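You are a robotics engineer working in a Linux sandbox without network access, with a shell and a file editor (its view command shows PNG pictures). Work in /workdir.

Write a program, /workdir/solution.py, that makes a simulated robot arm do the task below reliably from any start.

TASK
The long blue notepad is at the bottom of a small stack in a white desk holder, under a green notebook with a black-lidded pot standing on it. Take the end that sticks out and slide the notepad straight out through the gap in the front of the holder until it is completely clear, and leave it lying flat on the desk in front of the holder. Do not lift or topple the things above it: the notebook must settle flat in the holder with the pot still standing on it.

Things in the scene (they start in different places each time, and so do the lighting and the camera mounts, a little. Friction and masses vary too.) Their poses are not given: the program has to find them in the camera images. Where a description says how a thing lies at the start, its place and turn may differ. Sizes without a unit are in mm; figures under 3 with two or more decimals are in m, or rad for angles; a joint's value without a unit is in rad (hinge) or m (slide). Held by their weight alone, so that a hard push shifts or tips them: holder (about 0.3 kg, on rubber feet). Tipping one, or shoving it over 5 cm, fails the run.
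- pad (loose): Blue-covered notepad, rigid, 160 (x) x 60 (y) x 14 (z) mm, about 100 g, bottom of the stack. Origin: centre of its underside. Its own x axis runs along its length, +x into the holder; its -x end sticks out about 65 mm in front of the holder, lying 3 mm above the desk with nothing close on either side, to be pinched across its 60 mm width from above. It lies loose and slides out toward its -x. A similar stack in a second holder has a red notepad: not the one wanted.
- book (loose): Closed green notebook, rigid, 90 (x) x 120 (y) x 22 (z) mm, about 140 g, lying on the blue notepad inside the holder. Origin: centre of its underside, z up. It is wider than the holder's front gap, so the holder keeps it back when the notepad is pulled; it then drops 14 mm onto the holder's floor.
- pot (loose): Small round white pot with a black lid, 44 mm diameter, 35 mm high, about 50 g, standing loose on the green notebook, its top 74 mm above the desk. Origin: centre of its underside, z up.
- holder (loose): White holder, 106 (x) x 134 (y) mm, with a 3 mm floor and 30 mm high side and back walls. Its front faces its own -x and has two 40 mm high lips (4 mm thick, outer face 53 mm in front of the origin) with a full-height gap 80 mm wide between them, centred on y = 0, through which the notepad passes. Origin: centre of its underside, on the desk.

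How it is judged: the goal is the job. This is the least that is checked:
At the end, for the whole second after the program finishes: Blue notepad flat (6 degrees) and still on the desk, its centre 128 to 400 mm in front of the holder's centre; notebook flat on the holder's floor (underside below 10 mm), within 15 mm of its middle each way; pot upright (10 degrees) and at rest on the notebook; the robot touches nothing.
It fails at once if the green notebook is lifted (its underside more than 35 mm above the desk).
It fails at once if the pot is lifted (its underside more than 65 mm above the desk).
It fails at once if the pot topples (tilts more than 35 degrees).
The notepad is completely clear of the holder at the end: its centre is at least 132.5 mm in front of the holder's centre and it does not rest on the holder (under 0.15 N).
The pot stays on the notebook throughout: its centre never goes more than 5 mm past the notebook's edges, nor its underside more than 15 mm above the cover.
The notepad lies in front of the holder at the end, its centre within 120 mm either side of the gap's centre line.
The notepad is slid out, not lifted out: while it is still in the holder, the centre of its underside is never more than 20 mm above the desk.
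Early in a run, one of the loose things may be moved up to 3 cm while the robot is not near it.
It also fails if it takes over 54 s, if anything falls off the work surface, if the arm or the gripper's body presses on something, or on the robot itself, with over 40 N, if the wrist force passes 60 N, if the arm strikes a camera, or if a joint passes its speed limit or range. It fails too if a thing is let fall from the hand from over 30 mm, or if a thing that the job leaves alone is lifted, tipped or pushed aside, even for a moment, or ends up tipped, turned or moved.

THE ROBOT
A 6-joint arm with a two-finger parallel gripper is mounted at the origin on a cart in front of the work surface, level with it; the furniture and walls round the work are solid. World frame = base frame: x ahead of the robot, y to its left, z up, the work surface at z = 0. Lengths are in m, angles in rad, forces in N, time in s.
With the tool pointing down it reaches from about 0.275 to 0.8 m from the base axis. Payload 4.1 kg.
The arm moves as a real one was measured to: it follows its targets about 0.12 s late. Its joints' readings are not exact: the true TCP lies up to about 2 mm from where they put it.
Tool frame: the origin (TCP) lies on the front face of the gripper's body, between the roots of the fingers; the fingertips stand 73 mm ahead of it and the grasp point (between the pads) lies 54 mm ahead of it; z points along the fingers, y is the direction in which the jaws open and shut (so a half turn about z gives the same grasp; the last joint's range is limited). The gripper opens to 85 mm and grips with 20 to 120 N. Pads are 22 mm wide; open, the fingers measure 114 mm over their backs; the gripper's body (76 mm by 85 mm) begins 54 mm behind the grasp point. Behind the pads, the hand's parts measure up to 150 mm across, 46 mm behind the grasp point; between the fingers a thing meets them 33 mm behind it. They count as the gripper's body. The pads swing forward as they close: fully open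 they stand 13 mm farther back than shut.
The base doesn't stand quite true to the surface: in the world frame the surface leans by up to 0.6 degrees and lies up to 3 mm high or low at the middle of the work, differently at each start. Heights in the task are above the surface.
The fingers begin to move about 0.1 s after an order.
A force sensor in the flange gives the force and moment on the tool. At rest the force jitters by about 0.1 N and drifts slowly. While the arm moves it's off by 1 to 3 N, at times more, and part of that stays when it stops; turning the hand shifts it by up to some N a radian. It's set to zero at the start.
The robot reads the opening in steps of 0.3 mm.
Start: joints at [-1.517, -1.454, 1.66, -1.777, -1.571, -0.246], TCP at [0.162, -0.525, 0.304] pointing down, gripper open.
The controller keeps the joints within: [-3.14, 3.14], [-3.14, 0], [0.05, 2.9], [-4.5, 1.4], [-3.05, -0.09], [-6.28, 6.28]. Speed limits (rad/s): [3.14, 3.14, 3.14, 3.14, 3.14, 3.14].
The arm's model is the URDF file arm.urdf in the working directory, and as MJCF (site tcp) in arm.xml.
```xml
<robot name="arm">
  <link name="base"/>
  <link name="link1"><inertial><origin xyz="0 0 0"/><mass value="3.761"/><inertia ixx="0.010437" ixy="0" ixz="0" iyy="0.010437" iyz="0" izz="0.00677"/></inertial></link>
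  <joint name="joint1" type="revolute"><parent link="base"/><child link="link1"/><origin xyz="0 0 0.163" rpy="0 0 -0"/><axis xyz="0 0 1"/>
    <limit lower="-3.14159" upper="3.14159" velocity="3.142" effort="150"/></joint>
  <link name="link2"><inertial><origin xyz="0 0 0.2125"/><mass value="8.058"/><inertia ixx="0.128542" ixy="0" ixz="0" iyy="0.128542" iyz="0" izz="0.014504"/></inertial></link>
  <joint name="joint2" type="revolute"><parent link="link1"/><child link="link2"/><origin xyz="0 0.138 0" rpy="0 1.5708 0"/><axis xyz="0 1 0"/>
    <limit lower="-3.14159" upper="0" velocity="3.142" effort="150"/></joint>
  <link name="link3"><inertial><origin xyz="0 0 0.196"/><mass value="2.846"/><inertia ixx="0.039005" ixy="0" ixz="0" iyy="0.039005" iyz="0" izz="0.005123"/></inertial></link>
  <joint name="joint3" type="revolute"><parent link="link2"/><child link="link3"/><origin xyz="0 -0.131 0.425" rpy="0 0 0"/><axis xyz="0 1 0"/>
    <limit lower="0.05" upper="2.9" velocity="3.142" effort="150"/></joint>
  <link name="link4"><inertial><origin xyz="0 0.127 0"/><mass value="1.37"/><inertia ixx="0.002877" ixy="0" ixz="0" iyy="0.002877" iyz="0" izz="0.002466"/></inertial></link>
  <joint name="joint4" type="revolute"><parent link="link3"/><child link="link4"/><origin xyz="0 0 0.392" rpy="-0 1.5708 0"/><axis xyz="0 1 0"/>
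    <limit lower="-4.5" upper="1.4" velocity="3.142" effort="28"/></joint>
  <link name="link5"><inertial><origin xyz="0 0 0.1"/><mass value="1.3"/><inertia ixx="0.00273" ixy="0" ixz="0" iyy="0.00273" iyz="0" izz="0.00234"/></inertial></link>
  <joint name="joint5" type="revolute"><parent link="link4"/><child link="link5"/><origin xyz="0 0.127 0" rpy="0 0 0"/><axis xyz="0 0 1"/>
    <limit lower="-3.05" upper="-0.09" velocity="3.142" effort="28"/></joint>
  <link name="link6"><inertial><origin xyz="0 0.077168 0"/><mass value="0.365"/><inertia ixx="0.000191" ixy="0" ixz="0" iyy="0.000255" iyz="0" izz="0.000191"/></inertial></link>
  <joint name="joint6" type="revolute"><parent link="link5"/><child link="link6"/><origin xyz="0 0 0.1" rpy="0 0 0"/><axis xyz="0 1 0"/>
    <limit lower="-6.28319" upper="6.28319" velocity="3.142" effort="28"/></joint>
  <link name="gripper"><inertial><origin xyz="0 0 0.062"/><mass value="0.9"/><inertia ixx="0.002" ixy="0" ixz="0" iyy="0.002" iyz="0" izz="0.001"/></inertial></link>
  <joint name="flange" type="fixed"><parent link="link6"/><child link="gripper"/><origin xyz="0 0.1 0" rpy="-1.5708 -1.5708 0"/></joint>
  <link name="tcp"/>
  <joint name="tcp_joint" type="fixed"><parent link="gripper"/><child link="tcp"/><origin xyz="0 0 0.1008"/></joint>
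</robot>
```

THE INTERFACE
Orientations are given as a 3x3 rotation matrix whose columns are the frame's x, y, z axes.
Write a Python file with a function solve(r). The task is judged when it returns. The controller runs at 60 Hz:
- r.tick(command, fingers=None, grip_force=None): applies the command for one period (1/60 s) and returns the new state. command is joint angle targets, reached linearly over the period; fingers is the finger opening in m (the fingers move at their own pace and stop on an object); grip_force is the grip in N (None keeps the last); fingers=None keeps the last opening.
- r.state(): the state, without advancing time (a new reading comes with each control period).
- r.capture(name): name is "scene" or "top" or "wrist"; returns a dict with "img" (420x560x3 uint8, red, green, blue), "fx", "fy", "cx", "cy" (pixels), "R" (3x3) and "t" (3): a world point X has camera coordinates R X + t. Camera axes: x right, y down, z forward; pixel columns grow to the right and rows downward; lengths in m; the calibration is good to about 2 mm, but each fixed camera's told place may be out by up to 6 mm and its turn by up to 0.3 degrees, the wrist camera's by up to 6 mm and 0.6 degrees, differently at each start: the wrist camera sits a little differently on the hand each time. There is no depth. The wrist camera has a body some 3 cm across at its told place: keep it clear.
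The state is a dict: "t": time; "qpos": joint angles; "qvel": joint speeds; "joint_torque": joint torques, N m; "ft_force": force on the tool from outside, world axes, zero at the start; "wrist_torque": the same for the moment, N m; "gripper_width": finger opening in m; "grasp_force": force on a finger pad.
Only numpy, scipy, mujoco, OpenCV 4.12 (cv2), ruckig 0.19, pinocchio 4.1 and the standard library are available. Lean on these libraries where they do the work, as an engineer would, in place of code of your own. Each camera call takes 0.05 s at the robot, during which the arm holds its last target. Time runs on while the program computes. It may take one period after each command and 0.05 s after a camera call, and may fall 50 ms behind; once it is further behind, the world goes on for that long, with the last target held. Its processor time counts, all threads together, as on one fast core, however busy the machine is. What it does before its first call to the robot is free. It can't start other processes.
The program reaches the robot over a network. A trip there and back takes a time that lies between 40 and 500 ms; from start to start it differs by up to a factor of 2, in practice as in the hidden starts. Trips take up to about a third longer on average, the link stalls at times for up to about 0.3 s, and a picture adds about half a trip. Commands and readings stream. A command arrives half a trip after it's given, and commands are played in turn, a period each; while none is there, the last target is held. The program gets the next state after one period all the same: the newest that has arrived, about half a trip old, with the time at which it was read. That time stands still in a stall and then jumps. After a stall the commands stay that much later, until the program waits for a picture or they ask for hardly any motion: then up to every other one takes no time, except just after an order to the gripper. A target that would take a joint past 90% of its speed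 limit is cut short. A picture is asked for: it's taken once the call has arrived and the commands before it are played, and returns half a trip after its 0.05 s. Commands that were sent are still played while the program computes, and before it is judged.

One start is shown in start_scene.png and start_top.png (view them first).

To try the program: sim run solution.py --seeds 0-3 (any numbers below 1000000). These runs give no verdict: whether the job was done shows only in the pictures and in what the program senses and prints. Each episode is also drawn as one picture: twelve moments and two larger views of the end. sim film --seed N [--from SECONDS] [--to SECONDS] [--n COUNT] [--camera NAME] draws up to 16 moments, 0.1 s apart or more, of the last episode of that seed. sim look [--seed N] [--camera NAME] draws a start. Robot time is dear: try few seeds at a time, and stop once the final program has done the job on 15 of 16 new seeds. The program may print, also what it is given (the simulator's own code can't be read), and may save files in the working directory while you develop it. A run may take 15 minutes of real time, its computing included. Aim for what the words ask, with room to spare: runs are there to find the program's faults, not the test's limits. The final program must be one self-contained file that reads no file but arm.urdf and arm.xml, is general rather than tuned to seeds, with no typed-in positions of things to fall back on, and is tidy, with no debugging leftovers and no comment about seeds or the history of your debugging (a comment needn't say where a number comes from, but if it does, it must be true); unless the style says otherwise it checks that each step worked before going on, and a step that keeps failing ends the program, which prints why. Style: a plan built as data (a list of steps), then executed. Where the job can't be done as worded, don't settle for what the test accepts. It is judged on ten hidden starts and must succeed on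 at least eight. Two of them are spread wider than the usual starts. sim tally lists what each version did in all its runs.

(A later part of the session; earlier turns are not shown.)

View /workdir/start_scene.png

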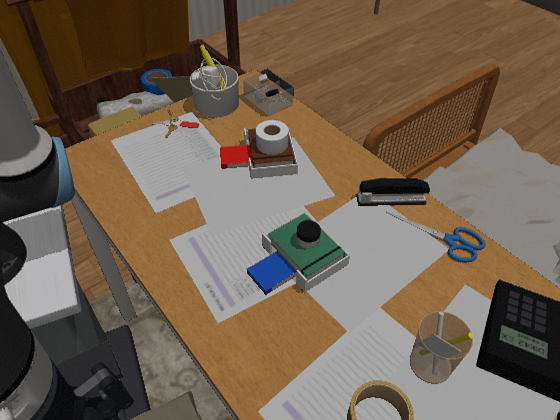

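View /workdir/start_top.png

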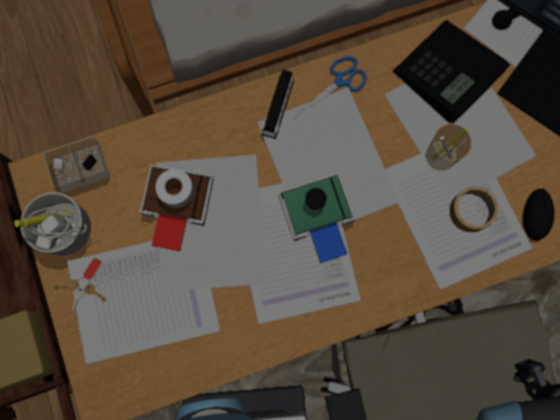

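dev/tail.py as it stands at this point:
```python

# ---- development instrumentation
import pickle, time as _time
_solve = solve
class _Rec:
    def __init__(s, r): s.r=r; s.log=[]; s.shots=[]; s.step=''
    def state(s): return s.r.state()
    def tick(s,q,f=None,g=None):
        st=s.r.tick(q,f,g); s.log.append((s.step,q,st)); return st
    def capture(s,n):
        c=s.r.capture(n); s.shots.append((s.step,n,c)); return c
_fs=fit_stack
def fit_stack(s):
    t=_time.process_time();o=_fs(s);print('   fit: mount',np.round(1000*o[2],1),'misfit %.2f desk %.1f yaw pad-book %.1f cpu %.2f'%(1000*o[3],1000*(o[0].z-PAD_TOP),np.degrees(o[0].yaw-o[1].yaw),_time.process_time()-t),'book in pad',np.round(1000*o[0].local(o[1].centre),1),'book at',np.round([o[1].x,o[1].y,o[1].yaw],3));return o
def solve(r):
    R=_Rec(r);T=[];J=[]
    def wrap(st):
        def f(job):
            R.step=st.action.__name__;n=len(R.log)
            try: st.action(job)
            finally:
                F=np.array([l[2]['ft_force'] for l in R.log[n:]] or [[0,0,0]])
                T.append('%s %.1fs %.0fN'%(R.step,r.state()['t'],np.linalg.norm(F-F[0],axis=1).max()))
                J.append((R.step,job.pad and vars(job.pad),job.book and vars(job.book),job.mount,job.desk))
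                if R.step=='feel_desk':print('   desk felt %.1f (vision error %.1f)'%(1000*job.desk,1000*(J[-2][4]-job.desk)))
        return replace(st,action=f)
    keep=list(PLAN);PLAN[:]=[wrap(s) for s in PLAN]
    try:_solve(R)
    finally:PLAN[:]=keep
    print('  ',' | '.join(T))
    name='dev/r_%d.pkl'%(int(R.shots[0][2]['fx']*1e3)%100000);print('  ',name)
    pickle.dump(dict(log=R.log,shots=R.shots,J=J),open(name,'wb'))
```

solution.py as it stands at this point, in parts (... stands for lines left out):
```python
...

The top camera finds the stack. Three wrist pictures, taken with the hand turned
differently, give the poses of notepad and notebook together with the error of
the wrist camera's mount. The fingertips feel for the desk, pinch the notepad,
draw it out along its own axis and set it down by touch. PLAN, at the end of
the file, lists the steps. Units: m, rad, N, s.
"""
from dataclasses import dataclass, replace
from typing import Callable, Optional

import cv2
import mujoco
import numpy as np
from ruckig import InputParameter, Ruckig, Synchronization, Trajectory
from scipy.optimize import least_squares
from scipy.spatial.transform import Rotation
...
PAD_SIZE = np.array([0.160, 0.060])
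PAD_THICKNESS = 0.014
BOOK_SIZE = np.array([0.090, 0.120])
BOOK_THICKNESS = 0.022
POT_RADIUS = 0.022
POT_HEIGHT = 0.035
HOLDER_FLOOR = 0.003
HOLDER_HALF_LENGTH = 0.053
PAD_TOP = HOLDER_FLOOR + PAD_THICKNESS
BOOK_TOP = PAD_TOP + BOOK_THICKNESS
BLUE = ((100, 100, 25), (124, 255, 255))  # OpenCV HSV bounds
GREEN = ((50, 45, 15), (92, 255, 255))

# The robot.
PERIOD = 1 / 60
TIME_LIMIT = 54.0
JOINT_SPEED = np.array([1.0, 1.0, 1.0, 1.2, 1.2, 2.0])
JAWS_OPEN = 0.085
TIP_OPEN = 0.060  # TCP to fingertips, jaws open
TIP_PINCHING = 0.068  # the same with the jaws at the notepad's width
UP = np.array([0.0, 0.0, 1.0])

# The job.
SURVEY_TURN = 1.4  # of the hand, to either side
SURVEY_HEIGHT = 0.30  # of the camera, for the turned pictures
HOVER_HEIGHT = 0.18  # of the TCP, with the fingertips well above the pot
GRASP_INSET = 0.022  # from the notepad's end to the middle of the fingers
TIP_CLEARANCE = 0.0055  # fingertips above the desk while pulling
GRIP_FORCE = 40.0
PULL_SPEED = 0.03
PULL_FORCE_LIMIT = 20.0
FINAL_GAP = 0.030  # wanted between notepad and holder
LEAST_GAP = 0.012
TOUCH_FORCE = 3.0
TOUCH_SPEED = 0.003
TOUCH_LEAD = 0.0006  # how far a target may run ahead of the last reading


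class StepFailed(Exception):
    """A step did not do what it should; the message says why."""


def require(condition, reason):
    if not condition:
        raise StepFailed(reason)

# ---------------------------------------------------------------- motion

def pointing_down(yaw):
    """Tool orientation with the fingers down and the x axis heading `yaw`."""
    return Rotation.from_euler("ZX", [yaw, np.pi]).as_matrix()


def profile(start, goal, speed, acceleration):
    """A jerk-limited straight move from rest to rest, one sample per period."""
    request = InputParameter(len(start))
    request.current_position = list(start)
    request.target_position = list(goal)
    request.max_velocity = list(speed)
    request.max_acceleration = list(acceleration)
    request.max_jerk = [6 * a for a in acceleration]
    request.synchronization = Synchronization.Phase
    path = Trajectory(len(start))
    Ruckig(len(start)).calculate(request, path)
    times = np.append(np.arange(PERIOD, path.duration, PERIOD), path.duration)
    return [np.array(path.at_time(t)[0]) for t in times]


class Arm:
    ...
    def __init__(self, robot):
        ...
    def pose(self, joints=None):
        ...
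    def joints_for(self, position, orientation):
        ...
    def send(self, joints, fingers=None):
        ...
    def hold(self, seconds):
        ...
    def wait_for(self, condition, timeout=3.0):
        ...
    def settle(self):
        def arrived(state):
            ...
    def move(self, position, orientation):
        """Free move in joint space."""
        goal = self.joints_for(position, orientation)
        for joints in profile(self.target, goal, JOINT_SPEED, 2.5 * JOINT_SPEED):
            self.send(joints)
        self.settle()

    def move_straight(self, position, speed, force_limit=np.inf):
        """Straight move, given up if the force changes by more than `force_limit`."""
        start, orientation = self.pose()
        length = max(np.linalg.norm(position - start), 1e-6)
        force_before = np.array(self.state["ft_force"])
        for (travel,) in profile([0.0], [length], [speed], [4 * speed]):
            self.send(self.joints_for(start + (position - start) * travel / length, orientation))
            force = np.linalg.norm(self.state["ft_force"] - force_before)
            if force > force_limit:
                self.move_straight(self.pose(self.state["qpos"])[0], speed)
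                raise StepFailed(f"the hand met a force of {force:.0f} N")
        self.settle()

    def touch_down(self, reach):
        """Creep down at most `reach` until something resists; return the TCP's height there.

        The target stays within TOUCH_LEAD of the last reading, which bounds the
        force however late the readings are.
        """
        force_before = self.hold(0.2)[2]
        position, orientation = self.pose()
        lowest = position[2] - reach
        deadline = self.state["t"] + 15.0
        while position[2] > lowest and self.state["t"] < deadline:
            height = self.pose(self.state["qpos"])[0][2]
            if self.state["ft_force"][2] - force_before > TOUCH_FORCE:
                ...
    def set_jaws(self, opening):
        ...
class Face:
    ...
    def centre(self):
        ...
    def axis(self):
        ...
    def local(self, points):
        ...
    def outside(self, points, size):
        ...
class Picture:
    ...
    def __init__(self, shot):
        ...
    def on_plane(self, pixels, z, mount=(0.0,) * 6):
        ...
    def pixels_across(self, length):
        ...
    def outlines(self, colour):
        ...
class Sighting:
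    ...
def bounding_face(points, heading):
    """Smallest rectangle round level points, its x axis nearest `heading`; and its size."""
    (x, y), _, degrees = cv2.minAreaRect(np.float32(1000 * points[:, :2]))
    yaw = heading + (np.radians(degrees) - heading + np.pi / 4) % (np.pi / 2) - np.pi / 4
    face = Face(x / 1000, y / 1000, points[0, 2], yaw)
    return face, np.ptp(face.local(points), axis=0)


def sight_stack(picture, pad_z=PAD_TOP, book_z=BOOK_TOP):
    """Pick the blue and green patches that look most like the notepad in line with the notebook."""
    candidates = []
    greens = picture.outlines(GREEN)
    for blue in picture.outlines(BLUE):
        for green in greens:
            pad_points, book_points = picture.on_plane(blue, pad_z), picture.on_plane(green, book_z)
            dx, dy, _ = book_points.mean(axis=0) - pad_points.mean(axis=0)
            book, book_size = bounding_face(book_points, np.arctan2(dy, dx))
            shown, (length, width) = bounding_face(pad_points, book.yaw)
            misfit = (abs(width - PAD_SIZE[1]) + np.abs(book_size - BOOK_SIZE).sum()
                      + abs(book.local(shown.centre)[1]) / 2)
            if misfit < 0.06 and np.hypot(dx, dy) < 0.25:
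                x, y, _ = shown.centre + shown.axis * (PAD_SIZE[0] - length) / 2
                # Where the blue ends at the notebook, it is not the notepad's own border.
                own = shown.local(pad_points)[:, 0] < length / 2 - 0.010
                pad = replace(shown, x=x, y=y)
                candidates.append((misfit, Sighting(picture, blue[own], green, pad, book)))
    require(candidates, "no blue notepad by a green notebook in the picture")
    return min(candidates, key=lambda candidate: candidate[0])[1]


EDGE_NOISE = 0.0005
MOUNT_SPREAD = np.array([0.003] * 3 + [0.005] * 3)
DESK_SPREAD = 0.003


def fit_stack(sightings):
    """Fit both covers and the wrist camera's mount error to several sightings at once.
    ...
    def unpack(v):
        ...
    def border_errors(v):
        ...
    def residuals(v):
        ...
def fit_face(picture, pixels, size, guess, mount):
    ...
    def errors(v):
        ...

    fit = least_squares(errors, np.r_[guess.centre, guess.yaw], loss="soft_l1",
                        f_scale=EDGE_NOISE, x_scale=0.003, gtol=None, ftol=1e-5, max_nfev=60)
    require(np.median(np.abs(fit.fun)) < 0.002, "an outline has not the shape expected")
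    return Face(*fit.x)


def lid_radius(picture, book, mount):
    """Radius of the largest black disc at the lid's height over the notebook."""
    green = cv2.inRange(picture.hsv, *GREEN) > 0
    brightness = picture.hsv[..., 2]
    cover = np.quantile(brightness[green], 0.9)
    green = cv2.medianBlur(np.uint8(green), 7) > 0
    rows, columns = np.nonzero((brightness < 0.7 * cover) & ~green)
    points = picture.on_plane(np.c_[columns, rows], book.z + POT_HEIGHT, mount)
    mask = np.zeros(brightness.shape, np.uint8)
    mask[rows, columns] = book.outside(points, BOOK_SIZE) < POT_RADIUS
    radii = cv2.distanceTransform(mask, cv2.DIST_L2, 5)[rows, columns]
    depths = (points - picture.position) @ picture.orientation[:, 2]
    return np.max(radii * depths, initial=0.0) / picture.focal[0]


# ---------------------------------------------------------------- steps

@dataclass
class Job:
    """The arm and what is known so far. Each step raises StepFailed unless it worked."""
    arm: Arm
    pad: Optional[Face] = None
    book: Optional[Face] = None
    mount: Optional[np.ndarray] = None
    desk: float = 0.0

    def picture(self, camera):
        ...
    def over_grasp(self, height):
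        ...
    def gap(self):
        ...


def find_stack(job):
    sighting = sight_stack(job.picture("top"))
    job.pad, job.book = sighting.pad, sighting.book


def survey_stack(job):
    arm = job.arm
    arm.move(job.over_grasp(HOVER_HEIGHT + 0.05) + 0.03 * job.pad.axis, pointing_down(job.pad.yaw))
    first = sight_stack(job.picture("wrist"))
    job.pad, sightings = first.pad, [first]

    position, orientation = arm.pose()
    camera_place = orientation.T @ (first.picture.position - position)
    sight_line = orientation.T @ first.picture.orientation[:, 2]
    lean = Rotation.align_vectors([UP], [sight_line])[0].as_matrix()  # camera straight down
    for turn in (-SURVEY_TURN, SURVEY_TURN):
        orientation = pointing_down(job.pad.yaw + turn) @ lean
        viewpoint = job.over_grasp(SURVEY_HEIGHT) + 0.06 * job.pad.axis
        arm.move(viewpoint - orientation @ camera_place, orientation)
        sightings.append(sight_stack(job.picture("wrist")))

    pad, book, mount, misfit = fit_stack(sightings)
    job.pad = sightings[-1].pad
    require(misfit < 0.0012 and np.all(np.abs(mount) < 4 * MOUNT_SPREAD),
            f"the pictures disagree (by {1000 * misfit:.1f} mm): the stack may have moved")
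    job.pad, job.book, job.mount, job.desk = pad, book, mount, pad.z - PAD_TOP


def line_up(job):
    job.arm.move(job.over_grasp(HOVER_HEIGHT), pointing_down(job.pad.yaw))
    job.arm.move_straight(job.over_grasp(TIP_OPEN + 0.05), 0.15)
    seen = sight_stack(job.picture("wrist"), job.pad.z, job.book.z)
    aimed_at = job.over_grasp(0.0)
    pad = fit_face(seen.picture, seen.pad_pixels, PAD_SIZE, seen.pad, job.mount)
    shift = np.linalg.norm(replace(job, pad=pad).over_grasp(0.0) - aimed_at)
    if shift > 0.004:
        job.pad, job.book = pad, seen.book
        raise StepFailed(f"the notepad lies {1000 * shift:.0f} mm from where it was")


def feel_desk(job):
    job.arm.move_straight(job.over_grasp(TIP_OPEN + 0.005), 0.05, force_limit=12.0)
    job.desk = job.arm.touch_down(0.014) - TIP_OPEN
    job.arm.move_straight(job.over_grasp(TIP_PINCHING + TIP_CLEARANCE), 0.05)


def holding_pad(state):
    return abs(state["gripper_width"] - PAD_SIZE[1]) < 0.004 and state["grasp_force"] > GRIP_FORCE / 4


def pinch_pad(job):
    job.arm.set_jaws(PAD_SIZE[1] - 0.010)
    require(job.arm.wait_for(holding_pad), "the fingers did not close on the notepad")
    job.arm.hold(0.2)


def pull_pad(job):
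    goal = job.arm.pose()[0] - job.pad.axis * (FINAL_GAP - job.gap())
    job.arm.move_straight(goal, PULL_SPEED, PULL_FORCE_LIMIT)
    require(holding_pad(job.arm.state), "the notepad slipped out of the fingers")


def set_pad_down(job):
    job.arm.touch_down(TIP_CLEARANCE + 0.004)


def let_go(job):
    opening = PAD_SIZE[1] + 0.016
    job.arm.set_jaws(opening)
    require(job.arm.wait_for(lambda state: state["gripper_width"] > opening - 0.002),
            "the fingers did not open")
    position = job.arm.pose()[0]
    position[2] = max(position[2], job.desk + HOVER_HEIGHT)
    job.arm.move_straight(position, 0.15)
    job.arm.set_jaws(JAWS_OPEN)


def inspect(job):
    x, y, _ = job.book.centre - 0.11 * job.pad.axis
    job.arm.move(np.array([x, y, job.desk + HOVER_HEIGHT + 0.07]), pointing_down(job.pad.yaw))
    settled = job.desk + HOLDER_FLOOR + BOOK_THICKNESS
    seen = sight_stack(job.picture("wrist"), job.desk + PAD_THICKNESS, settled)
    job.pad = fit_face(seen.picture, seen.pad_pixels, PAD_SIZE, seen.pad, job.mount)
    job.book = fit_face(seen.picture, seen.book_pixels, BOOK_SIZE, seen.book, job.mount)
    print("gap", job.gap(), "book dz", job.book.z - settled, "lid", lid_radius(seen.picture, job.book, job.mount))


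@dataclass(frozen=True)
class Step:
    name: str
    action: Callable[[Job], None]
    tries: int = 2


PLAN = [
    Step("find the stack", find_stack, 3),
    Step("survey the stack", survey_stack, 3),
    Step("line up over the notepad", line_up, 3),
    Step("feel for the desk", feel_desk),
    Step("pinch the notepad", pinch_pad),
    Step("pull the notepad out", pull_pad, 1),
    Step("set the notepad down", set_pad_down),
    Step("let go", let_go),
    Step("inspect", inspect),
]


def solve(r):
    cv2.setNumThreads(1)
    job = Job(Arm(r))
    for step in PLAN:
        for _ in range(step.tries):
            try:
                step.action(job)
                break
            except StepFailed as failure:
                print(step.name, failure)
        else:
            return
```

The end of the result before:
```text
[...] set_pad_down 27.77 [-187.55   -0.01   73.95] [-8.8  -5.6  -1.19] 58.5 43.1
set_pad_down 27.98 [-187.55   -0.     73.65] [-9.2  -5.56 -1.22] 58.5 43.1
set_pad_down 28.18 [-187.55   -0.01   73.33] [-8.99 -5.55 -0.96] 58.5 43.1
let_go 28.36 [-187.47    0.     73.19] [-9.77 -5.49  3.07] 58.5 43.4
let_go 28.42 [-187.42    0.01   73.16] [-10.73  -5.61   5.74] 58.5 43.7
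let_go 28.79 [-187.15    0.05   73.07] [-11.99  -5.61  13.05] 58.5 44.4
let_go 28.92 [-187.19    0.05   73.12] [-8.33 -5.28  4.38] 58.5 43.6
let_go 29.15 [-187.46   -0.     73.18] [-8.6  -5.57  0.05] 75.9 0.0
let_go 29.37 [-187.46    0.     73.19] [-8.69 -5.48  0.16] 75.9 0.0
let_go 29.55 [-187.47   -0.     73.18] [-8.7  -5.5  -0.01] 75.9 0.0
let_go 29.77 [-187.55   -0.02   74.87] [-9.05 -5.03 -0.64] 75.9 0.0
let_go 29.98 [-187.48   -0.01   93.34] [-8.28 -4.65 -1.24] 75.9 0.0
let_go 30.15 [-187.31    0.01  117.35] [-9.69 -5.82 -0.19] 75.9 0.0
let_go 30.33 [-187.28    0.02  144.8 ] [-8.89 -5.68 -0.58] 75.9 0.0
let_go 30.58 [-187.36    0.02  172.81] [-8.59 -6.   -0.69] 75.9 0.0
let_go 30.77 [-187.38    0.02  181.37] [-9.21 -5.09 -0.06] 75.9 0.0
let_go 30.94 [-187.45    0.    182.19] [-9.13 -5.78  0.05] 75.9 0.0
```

```bash
cd /workdir; sim film --seed 0 --from 22 --to 25 --n 16 --camera scene;  python -c "
import cv2,numpy as np
I=[cv2.imread(f'pics/film_7_{i}.png')[675:] for i in (1,2)]
cv2.imwrite('dev/m.png',np.vstack(I))"; ls -t pics | head -2
```

View /workdir/pics/part_0_2.png

View /workdir/dev/m.png

```text
picture: /workdir/pics/part_1_0.png
part_1_0.png
part_0_2.png
```

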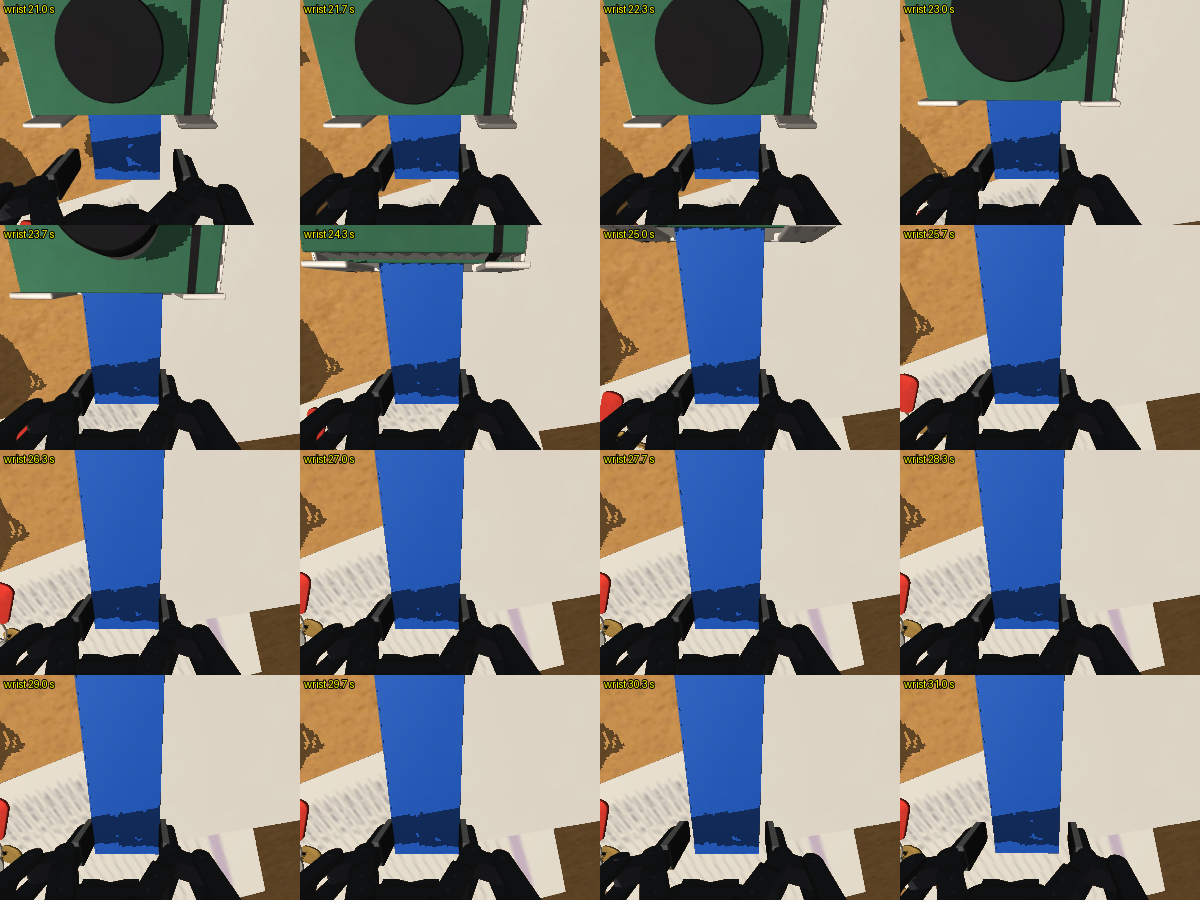

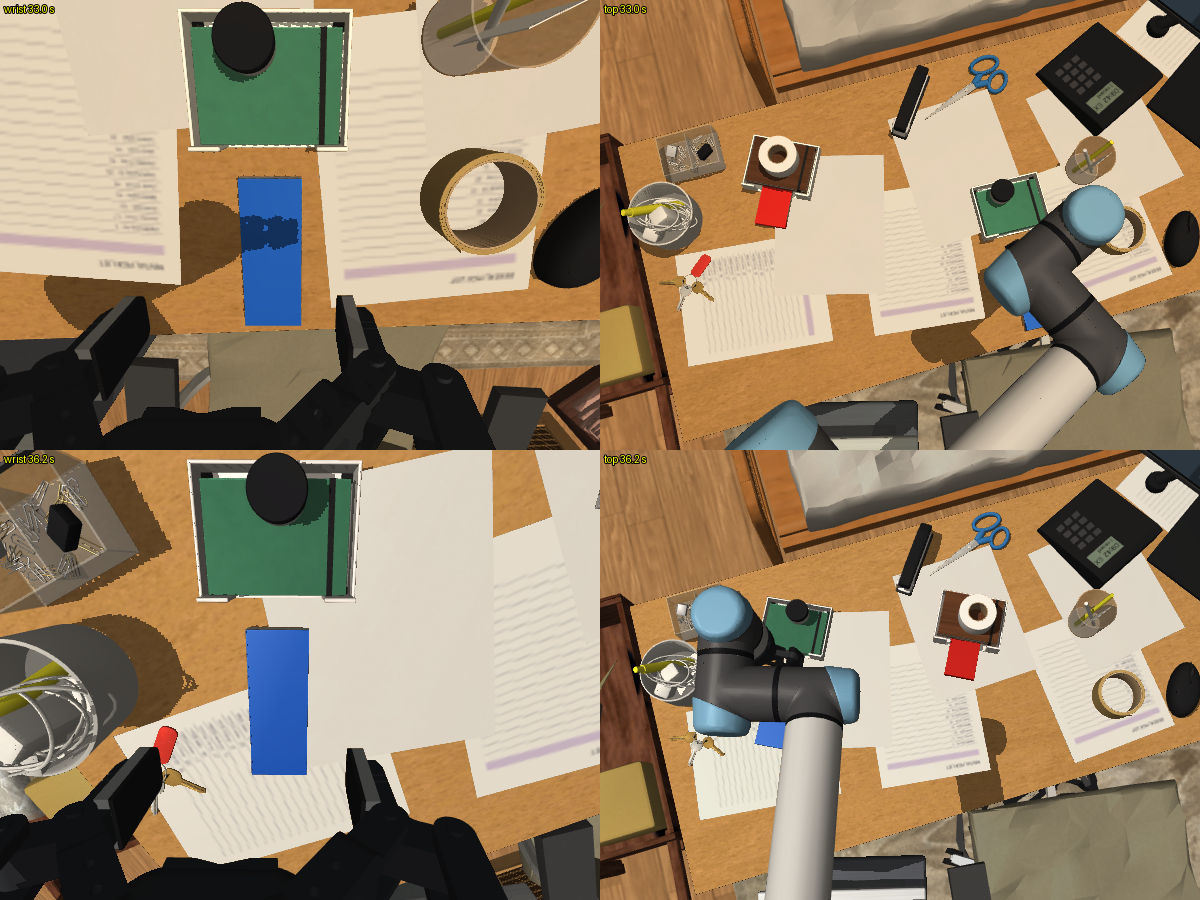

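View /workdir/pics/part_1_0.png

```bash
cd /workdir; cat > dev/model.py <<'E'
import mujoco,numpy as np,sys
from multiprocessing import Pool
def run(a):
    v,mu,px,mb,lift=a
    xml=f'''<mujoco><option timestep="0.001" cone="elliptic" impratio="10" integrator="implicitfast"/><default><geom solref="0.005 1" friction="{mb}"/></default><worldbody>
<geom type="box" size=".053 .067 .01" pos="0 0 -.007"/><geom type="box" size=".002 .067 .015" pos=".051 0 .015"/>
<geom type="box" size=".053 .002 .015" pos="0 .065 .015"/><geom type="box" size=".053 .002 .015" pos="0 -.065 .015"/>
<geom type="box" size=".002 .0135 .02" pos="-.051 .0535 .02"/><geom type="box" size=".002 .0135 .02" pos="-.051 -.0535 .02"/>
<body pos="-.038 0 {.0101+lift}"><joint type="slide" axis="1 0 0" armature="1000"/><geom type="box" size=".08 .03 .007" mass=".1"/></body>
<body pos="0 0 {.0281+lift}"><freejoint/><geom type="box" size=".045 .06 .011" mass=".14"/></body>
<body pos="{px} .01 {.0566+lift}"><freejoint/><geom type="cylinder" size=".022 .0175" mass=".05" priority="1" friction="{mu}"/></body></worldbody></mujoco>'''
    m=mujoco.MjModel.from_xml_string(xml);d=mujoco.MjData(m);mujoco.mj_step(m,d,200);t=0;tilt=0;end=0;xm=-1;acc=1.5
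    while end<500:
        t+=.001;left=max(0,.118+d.qpos[0]);d.qvel[0]=-min(v,acc*t,np.sqrt(2*acc*left));end+=left<1e-4
        mujoco.mj_step(m,d);tilt=max(tilt,np.degrees(np.arccos(min(1,d.xmat[3][8]))))
    return 1000*(d.xpos[3][0]-d.xpos[2][0]-px),tilt
if __name__=='__main__':
  with Pool(4) as P:
    for mu in(.12,.16,.2,.25,.3,.4,.6):
        print('mu',mu,end=': ')
        for v in(.01,.03,.06,.1,.15,.2,.3):
            o=np.array(P.map(run,[(v,mu,px,mb,0) for px in(-.02,-.01,0,.015) for mb in(.25,.4,.6)]))
            print(f'v{v}: {o[:,0].mean():3.0f}mm {o[:,1].max():3.0f}deg',end=' | ')
        print()
E
python dev/model.py
```

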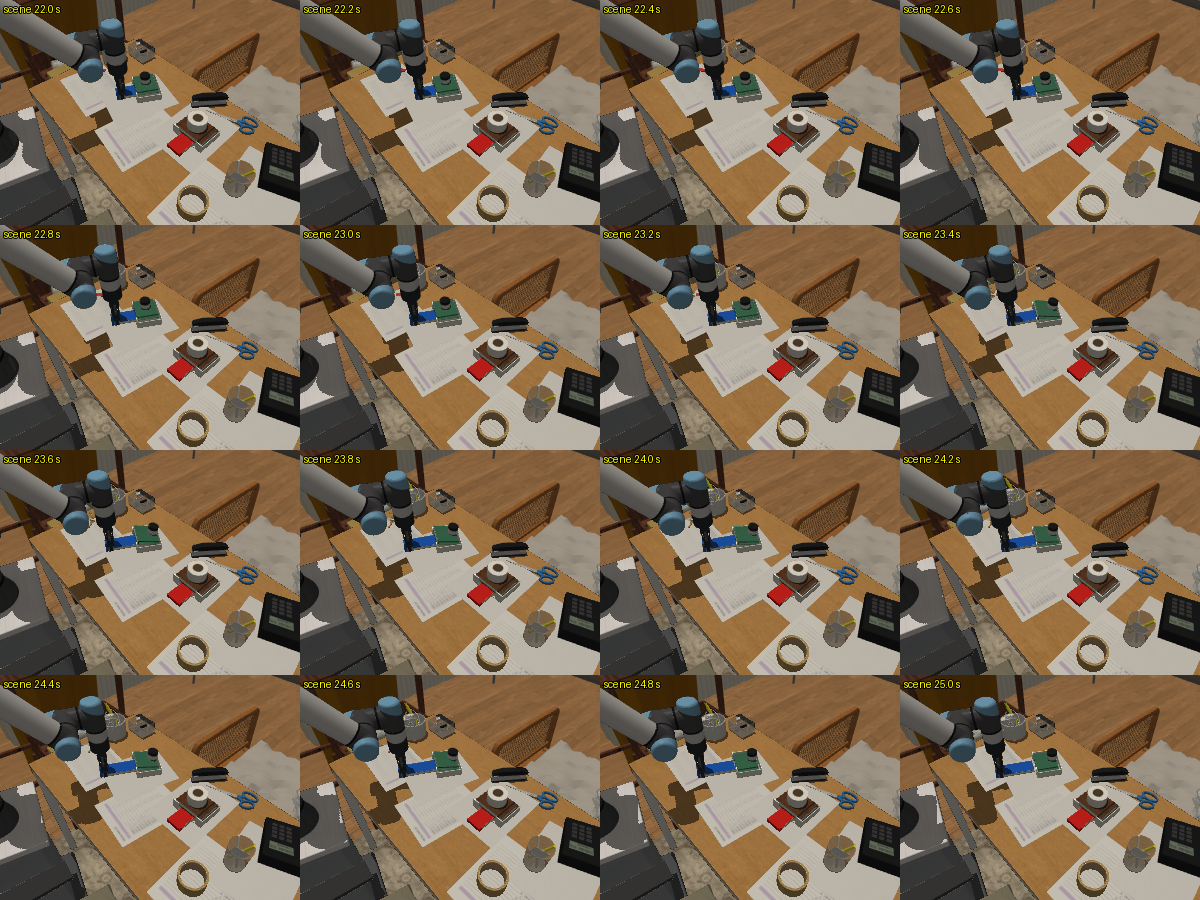

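```text
mu 0.12: v0.01:  32mm  20deg | v0.03:  31mm  20deg | v0.06:  32mm  18deg | v0.1:  31mm  16deg | v0.15:  29mm  15deg | v0.2:  21mm  14deg | v0.3:   9mm  13deg | 
mu 0.16: v0.01:  32mm  21deg | v0.03:  32mm  19deg | v0.06:  33mm  17deg | v0.1:  32mm  16deg | v0.15:  25mm  15deg | v0.2:  19mm  14deg | v0.3:   9mm  13deg | 
mu 0.2: v0.01:  33mm  20deg | v0.03:  33mm  18deg | v0.06:  33mm  17deg | v0.1:  32mm  16deg | v0.15:  25mm  15deg | v0.2:  16mm  14deg | v0.3:   8mm  13deg | 
mu 0.25: v0.01:  33mm  20deg | v0.03:  33mm  18deg | v0.06:  31mm  17deg | v0.1:  26mm  16deg | v0.15:  20mm  14deg | v0.2:  14mm  14deg | v0.3:   8mm  13deg | 
mu 0.3: v0.01:  31mm  19deg | v0.03:  28mm  18deg | v0.06:  25mm  17deg | v0.1:  20mm  16deg | v0.15:  16mm  15deg | v0.2:  12mm  14deg | v0.3:   7mm  13deg | 
mu 0.4: v0.01:  20mm  19deg | v0.03:  17mm  18deg | v0.06:  15mm  17deg | v0.1:  12mm  16deg | v0.15:  11mm  15deg | v0.2:   8mm  14deg | v0.3:   6mm  13deg | 
mu 0.6: v0.01:  10mm  19deg | v0.03:   9mm  18deg | v0.06:   7mm  17deg | v0.1:   6mm  16deg | v0.15:   6mm  15deg | v0.2:   5mm  14deg | v0.3:   4mm  13deg |
```

```bash
cd /workdir; cat > dev/edit1.py <<'E'
s=open('solution.py').read()
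def rep(a,b):
    global s
    assert s.count(a)==1,a
    s=s.replace(a,b)
def between(a,b,new):
    global s
    i=s.index(a);j=s.index(b,i) if b else len(s)
    s=s[:i]+new+s[j:]
rep("TIME_LIMIT = 54.0\n","")
rep('''PULL_SPEED = 0.03
PULL_FORCE_LIMIT = 20.0
FINAL_GAP = 0.030  # wanted between notepad and holder
LEAST_GAP = 0.012
''','''EASE_LENGTH = 0.012  # more than the notebook's play in the holder
EASE_RISE = 0.0005  # undoes the downward push of the closing fingers
EASE_SPEED = 0.02
PULL_SPEED = 0.28
PULL_ACCELERATION = 2.0
FORCE_LIMIT = 15.0  # for slow moves among the things
FINAL_GAP = 0.022  # wanted between notepad and holder
LEAST_GAP = 0.008
''')
rep("last reading\n\n\nclass StepF","last reading\nTRIES = 3\n\n\nclass StepF")
rep("def profile(start, goal, speed, acceleration):","def profile(start, goal, speed, acceleration, ramp_time):")
rep("[6 * a for a in acceleration]","[a / ramp_time for a in acceleration]")
rep("2.5 * JOINT_SPEED):","2.5 * JOINT_SPEED, 0.17):")
rep("speed, force_limit=np.inf):","speed, acceleration=0.4, force_limit=np.inf):")
rep("[speed], [4 * speed]):","[speed], [acceleration], 0.08):")
between("def sight_stack","EDGE_NOISE =",'''def sight_pad(picture, blue, heading):
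    """Read a blue outline as the notepad's outer end: its own border, rough pose and width."""
    points = picture.on_plane(blue, PAD_TOP)
    shown, (length, width) = bounding_face(points, heading)
    x, y, _ = shown.centre + shown.axis * (PAD_SIZE[0] - length) / 2
    # Where the blue ends at the notebook, it is not the notepad's own border.
    own = shown.local(points)[:, 0] < length / 2 - 0.010
    return blue[own], replace(shown, x=x, y=y), width


def sight_stack(picture):
    """Pick the blue and green patches that look most like the notepad in line with the notebook."""
    candidates = []
    for blue, green in product(picture.outlines(BLUE), picture.outlines(GREEN)):
        book_points = picture.on_plane(green, BOOK_TOP)
        dx, dy, _ = bounding_face(book_points, 0.0)[0].centre - picture.on_plane(blue, PAD_TOP).mean(axis=0)
        book, book_size = bounding_face(book_points, np.arctan2(dy, dx))
        pad_pixels, pad, width = sight_pad(picture, blue, book.yaw)
        misfit = (abs(width - PAD_SIZE[1]) + np.abs(book_size - BOOK_SIZE).sum()
                  + abs(book.local(pad.centre)[1]) / 2)
        if misfit < 0.08 and np.hypot(dx, dy) < 0.25:
            candidates.append((misfit, Sighting(picture, pad_pixels, green, pad, book)))
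    require(candidates, "no blue notepad by a green notebook in the picture")
    return min(candidates, key=lambda candidate: candidate[0])[1]


''')
rep("from typing","from itertools import product\nfrom typing")
rep("from dataclasses","from collections import Counter\nfrom dataclasses")
between("def lid_radius","# ---------------------------------------------------------------- steps",'''def find_lid(picture, book, mount):
    """Centre and radius of the largest black disc at the lid's height over the notebook."""
    green = cv2.inRange(picture.hsv, *GREEN)
    brightness = picture.hsv[..., 2]
    dark = brightness < 0.7 * np.quantile(brightness[green > 0], 0.9)
    rows, columns = np.nonzero(dark & (cv2.medianBlur(green, 7) == 0))
    points = picture.on_plane(np.c_[columns, rows], book.z + POT_HEIGHT, mount)
    mask = np.zeros(brightness.shape, np.uint8)
    mask[rows, columns] = book.outside(points, BOOK_SIZE) < POT_RADIUS
    require(mask.any(), "no black lid over the notebook")
    depths = (points - picture.position) @ picture.orientation[:, 2]
    radii = cv2.distanceTransform(mask, cv2.DIST_L2, 5)[rows, columns] * depths / picture.focal[0]
    return points[radii.argmax()], radii.max()


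''')
rep("    desk: float = 0.0\n","    desk: float = 0.0\n    desk_felt: bool = False\n")
between("def line_up",None,'''def line_up(job):
    """Bring the open fingers just above the notepad, and see that it is still there."""
    job.arm.move(job.over_grasp(HOVER_HEIGHT), pointing_down(job.pad.yaw))
    job.arm.move_straight(job.over_grasp(TIP_OPEN + 0.05), 0.15)
    picture = job.picture("wrist")
    blues = picture.outlines(BLUE)
    require(blues, "no blue notepad under the hand")
    pixels, guess, _ = sight_pad(picture, max(blues, key=len), job.pad.yaw)
    pad = fit_face(picture, pixels, PAD_SIZE, guess, job.mount)
    shift = np.linalg.norm(replace(job, pad=pad).over_grasp(0.0) - job.over_grasp(0.0))
    require(shift < 0.004, f"the notepad lies {1000 * shift:.0f} mm from where it was")


def feel_desk(job):
    """Touch the desk with the open fingers, one on each side of the notepad."""
    if not job.desk_felt:
        job.arm.move_straight(job.over_grasp(TIP_OPEN + 0.007), 0.05, force_limit=FORCE_LIMIT)
        job.desk = job.arm.touch_down(0.015) - TIP_OPEN
        job.desk_felt = True


def holding_pad(state):
    return abs(state["gripper_width"] - PAD_SIZE[1]) < 0.004 and state["grasp_force"] > GRIP_FORCE / 4


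def pinch_pad(job):
    job.arm.move_straight(job.over_grasp(TIP_PINCHING + TIP_CLEARANCE), 0.05)
    job.arm.set_jaws(PAD_SIZE[1] - 0.010)
    require(job.arm.wait_for(holding_pad), "the fingers did not close on the notepad")
    job.arm.hold(0.2)


def ease_pad(job):
    """Start slowly: this shows that the notepad slides, and brings the notebook gently to the lips."""
    goal = job.arm.pose()[0] - EASE_LENGTH * job.pad.axis + EASE_RISE * UP
    job.arm.move_straight(goal, EASE_SPEED, force_limit=FORCE_LIMIT)
    require(holding_pad(job.arm.state), "the notepad slipped out of the fingers")


def pull_pad(job):
    """One brisk stroke: the notebook tilts as the notepad leaves, and the pot slides while it does."""
    length = max(FINAL_GAP - job.gap() - EASE_LENGTH, 0.0)
    job.arm.move_straight(job.arm.pose()[0] - length * job.pad.axis, PULL_SPEED, PULL_ACCELERATION)
    require(holding_pad(job.arm.state), "the notepad slipped out of the fingers")


def set_pad_down(job):
    job.arm.touch_down(TIP_CLEARANCE + 0.004)


def let_go(job):
    opening = PAD_SIZE[1] + 0.016
    job.arm.set_jaws(opening)
    require(job.arm.wait_for(lambda state: state["gripper_width"] > opening - 0.002),
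            "the fingers did not open")
    position = job.arm.pose()[0]
    position[2] = max(position[2], job.desk + HOVER_HEIGHT)
    job.arm.move_straight(position, 0.15)
    job.arm.set_jaws(JAWS_OPEN)


def look_again(job):
    """Find notepad and notebook anew from above, however far the notepad has come out."""
    x, y, _ = job.book.centre - 0.10 * job.pad.axis
    job.arm.move(np.array([x, y, job.desk + HOVER_HEIGHT + 0.09]), pointing_down(job.pad.yaw))
    seen = sight_stack(job.picture("wrist"))
    job.pad = fit_face(seen.picture, seen.pad_pixels, PAD_SIZE, seen.pad, job.mount)
    job.book = fit_face(seen.picture, seen.book_pixels, BOOK_SIZE, seen.book, job.mount)


def check_pad(job):
    require(job.gap() > LEAST_GAP, f"the notepad is only {1000 * job.gap():.0f} mm clear of the holder")
    print(f"The notepad lies about {1000 * job.gap():.0f} mm clear of the holder.")


def check_stack(job):
    require(job.book.z - job.desk < HOLDER_FLOOR + BOOK_THICKNESS + 0.005,
            "the notebook has not settled on the holder's floor")
    centre, radius = find_lid(job.picture("wrist"), job.book, job.mount)
    inset = -job.book.outside(centre, BOOK_SIZE)
    require(radius > 0.75 * POT_RADIUS and inset > 0, "the pot is not standing on the notebook")
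    print(f"The notebook is down; the pot stands on it, {1000 * inset:.0f} mm in from the nearest edge.")


# ---------------------------------------------------------------- plan

@dataclass(frozen=True)
class Step:
    name: str
    action: Callable[[Job], None]
    start_over: bool = False  # on failure, back off and redo EXTRACT, not just this step


LOCATE = [
    Step("find the stack", find_stack),
    Step("survey the stack", survey_stack),
]
BACK_OFF = [
    Step("let go and rise", let_go),
    Step("look again", look_again),
]
EXTRACT = [
    Step("line up over the notepad", line_up, start_over=True),
    Step("feel for the desk", feel_desk, start_over=True),
    Step("pinch the notepad", pinch_pad, start_over=True),
    Step("ease the notepad forward", ease_pad, start_over=True),
    Step("pull the notepad out", pull_pad, start_over=True),
    Step("set the notepad down", set_pad_down),
    *BACK_OFF,
    Step("check the notepad", check_pad, start_over=True),
    Step("check the notebook and pot", check_stack),
]
PLAN = LOCATE + EXTRACT


def solve(r):
    cv2.setNumThreads(1)
    job = Job(Arm(r))
    steps, failures = list(PLAN), Counter()
    while steps:
        step = steps.pop(0)
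        try:
            step.action(job)
        except StepFailed as reason:
            failures[step] += 1
            print(f"Step '{step.name}' failed (try {failures[step]} of {TRIES}): {reason}.")
            if failures[step] == TRIES:
                print("Giving up.")
                job.arm.set_jaws(JAWS_OPEN)
                return
            steps = BACK_OFF + EXTRACT if step.start_over else [step] + steps
''')
open('solution.py','w').write(s)
t=open('dev/tail.py').read()
t=t.replace("(int(R.shots[0][2]['fx']*1e3)%100000)","(int(abs(R.shots[0][2]['t'][0])*1e7)%100000)")
t=t.replace("    print('  ',' | '.join(T))","""    print('  ',' | '.join(T))
    try:
        j=[j for j in J if j[0]=='survey_stack'][-1];b0=Face(**j[2]);p0=Face(**j[1]);b1=Face(**J[-1][2]);p1=Face(**J[-1][1])
        c0,r0=find_lid(Picture([s for s in R.shots if s[0]=='survey_stack'][-3][2]),b0,j[3]);c1,r1=find_lid(Picture(R.shots[-1][2]),b1,j[3])
        mm=lambda v:np.round(1000*np.array(v),1)
        print('   pot',mm(b0.local(c0)),'->',mm(b1.local(c1)),'r',mm([r0,r1]),'book moved',mm(b0.local(b1.centre)),mm(b1.z-b0.z),'pad in book',mm(b0.local(p1.centre)),'dyaw %.1f'%np.degrees(p1.yaw-p0.yaw))
    except Exception as e: print(repr(e))""")
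open('dev/tail.py','w').write(t)
E
python dev/edit1.py; cat > dev/off.py <<'E'
import pickle,sys,numpy as np,cv2
sys.path.insert(0,'.')
import solution as S
np.set_printoptions(precision=1,suppress=True,linewidth=200)
o=pickle.load(open(sys.argv[1],'rb'))
shots=[c for st,n,c in o['shots'] if st=='survey_stack'][-3:]
ss=[S.sight_stack(S.Picture(c)) for c in shots];pad,book,m,mis=S.fit_stack(ss);I=[]
for s,c in zip(ss,shots):
    im=cv2.resize(c['img'][...,::-1].copy(),None,fx=2,fy=2)
    for px,f,sz in((s.pad_pixels,pad,S.PAD_SIZE),(s.book_pixels,book,S.BOOK_SIZE)):
        e=1000*f.outside(s.picture.on_plane(px,f.z,m),sz);print(np.percentile(e,[5,25,50,75,95]))
        for p,k in zip(px,e):cv2.circle(im,(int(2*p[0]),int(2*p[1])),1,(0,0,255) if k>.7 else (0,255,255) if k<-.7 else (255,255,255),-1)
    I.append(im[150:700,230:890])
cv2.imwrite('dev/m.png',np.hstack(I))
# the stack moves after picture k
for k in(1,2):
  for d in(2,4,6,10,20,30):
    out=[]
    for a in np.arange(8)*np.pi/4:
        P=[S.Picture(c) for c in shots]
        for p in P[:k]:p.position=p.position+d/1000*np.array([np.cos(a),np.sin(a),0])
        p2,b2,m2,mis2=S.fit_stack([S.sight_stack(p) for p in P])
        ok=mis2<.0012 and np.all(np.abs(m2)<4*S.MOUNT_SPREAD)
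        out.append('%.1f/%.1f'%(1000*np.linalg.norm((p2.centre-pad.centre)[:2]),1000*(p2.z-pad.z)) if ok else 'caught')
    print(k,d,out)
E
python dev/off.py dev/r_60197.pkl; cat solution.py dev/tail.py > dev/dbg.py; sim run dev/dbg.py --seeds 1-4
```

View /workdir/dev/m.png

```text
[-1.8 -1.1 -0.9 -0.6 -0.5]
[-1.  -0.7 -0.3  0.1  0.7]
[-1.8 -1.6 -1.4 -1.1 -0.9]
[-0.8 -0.4 -0.2  0.1  0.6]
[-1.3 -1.  -0.7 -0.5 -0.3]
[-0.7 -0.4 -0.1  0.1  0.5]
1 2 ['0.2/-4.5', 'caught', 'caught', '0.4/4.4', '0.3/4.4', '0.8/1.6', '0.7/-2.0', '0.3/-4.4']
1 4 ['0.2/-9.5', 'caught', 'caught', 'caught', '0.8/8.6', 'caught', 'caught', '0.5/-9.0']
1 6 ['caught', 'caught', 'caught', 'caught', 'caught', 'caught', 'caught', 'caught']
1 10 ['caught', 'caught', 'caught', 'caught', 'caught', 'caught', 'caught', 'caught']
1 20 ['caught', 'caught', 'caught', 'caught', 'caught', 'caught', 'caught', 'caught']
1 30 ['caught', 'caught', 'caught', 'caught', 'caught', 'caught', 'caught', 'caught']
2 2 ['0.8/-2.9', '1.2/-2.9', '1.2/-1.2', '0.9/1.2', '0.8/3.0', '1.2/2.9', '1.1/1.0', '0.7/-1.5']
2 4 ['1.7/-6.0', '2.3/-5.8', 'caught', 'caught', '1.6/5.9', '2.4/5.7', 'caught', 'caught']
2 6 ['2.6/-9.1', '3.3/-8.9', 'caught', 'caught', '2.3/8.6', 'caught', 'caught', 'caught']
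2 10 ['caught', 'caught', 'caught', 'caught', 'caught', 'caught', 'caught', 'caught']
2 20 ['caught', 'caught', 'caught', 'caught', 'caught', 'caught', 'caught', 'caught']
2 30 ['caught', 'caught', 'caught', 'caught', 'caught', 'caught', 'caught', 'caught']
seed 1: ran (33.59 s, 0.05 s of it while the program computed)
  peaks (forces smoothed over 0.04 s; joint_speed as a share of its limit): {'wrist_N': 10.98, 'joint_speed': 0.63}
  printed:
       fit: mount [ 2.3 -2.8  1.2  2.5  3.2 -3.4] misfit 0.41 desk -3.8 yaw pad-book 0.1 cpu 0.06 book in pad [42.6 -1.7] book at [ 0.586 -0.35   0.217]
       desk felt -1.0 (vision error -2.9)
    The notepad lies about 26 mm clear of the holder.
    The notebook is down; the pot stands on it, 25 mm in from the nearest edge.
       find_stack 0.4s 0N | survey_stack 9.2s 14N | line_up 13.4s 10N | feel_desk 19.6s 3N | pinch_pad 21.6s 7N | ease_pad 22.8s 4N | pull_pad 24.2s 5N | set_pad_down 26.8s 3N | let_go 29.3s 5N | look_again 31.4s 2N | check_pad 31.4s 0N | check_stack 32.1s 0N
       pot [-0.6 15.2] -> [20. 14.] r [19.3 21.5] book moved [-5.3  0.6] -17.8 pad in book [-163.9    2.3] dyaw -0.0
       dev/r_58475.pkl
seed 2: ran (36.43 s, 0.05 s of it while the program computed)
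  peaks (forces smoothed over 0.04 s; joint_speed as a share of its limit): {'wrist_N': 11.43, 'joint_speed': 0.63}
  printed:
       fit: mount [-2.3 -4.  -1.3  2.3 -1.  -5.2] misfit 0.66 desk -2.4 yaw pad-book -0.3 cpu 0.08 book in pad [37.2 -0.5] book at [ 0.661  0.086 -0.207]
       desk felt -0.4 (vision error -2.0)
    The notepad lies about 26 mm clear of the holder.
    The notebook is down; the pot stands on it, 29 mm in from the nearest edge.
       find_stack 0.4s 0N | survey_stack 9.9s 5N | line_up 14.1s 4N | feel_desk 21.1s 4N | pinch_pad 23.1s 7N | ease_pad 24.4s 6N | pull_pad 25.7s 5N | set_pad_down 29.1s 3N | let_go 31.8s 8N | look_again 34.2s 3N | check_pad 34.2s 0N | check_stack 34.8s 0N
       pot [-4.6 -4. ] -> [15.7 -3.4] r [20.1 20.5] book moved [-3.9 -0.2] -14.3 pad in book [-163.2    2.7] dyaw -0.4
       dev/r_45008.pkl
seed 3: ran (31.73 s, 0.07 s of it while the program computed)
  peaks (forces smoothed over 0.04 s; joint_speed as a share of its limit): {'wrist_N': 12.13, 'joint_speed': 0.63}
  printed:
       fit: mount [-0.9 -1.   1.5  0.1  0.5 -4.4] misfit 0.91 desk -5.0 yaw pad-book -0.1 cpu 0.05 book in pad [41.2  1.1] book at [ 0.609 -0.218  0.035]
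       desk felt -4.7 (vision error -0.3)
    The notepad lies about 31 mm clear of the holder.
    The notebook is down; the pot stands on it, 18 mm in from the nearest edge.
       find_stack 0.3s 0N | survey_stack 8.1s 5N | line_up 11.9s 3N | feel_desk 18.5s 4N | pinch_pad 20.3s 9N | ease_pad 21.4s 6N | pull_pad 22.5s 3N | set_pad_down 25.6s 4N | let_go 27.9s 7N | look_again 29.8s 2N | check_pad 29.8s 0N | check_stack 30.2s 0N
       pot [  3.5 -24.4] -> [ 26.7 -25. ] r [21.  21.2] book moved [-4.7  1. ] -15.4 pad in book [-168.2    1.1] dyaw -0.1
       dev/r_44212.pkl
seed 4: ran (33.72 s)
  peaks (forces smoothed over 0.04 s; joint_speed as a share of its limit): {'wrist_N': 11.97, 'joint_speed': 0.63}
  printed:
       fit: mount [-1.5  1.5 -3.7 -0.   2.5 -2.1] misfit 0.60 desk -0.3 yaw pad-book -0.7 cpu 0.05 book in pad [38.9 -0.6] book at [ 0.636 -0.052 -0.203]
       desk felt 1.4 (vision error -1.7)
    The notepad lies about 29 mm clear of the holder.
    The notebook is down; the pot stands on it, 18 mm in from the nearest edge.
       find_stack 0.4s 0N | survey_stack 9.5s 10N | line_up 13.6s 7N | feel_desk 20.3s 3N | pinch_pad 22.1s 8N | ease_pad 23.4s 5N | pull_pad 24.6s 3N | set_pad_down 27.1s 4N | let_go 29.5s 9N | look_again 31.7s 3N | check_pad 31.7s 0N | check_stack 32.3s 0N
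       pot [  5.1 -10.2] -> [ 26.6 -10.9] r [19.8 20.4] book moved [-5.8  0.9] -15.5 pad in book [-167.9    4.3] dyaw -0.0
       dev/r_80880.pkl
seed 1 drawn, picture: /workdir/pics/film_11_1.png
seed 2 drawn, picture: /workdir/pics/film_11_2.png
seed 3 drawn, picture: /workdir/pics/film_11_3.png
seed 4 drawn, picture: /workdir/pics/film_11_4.png
4 run
```

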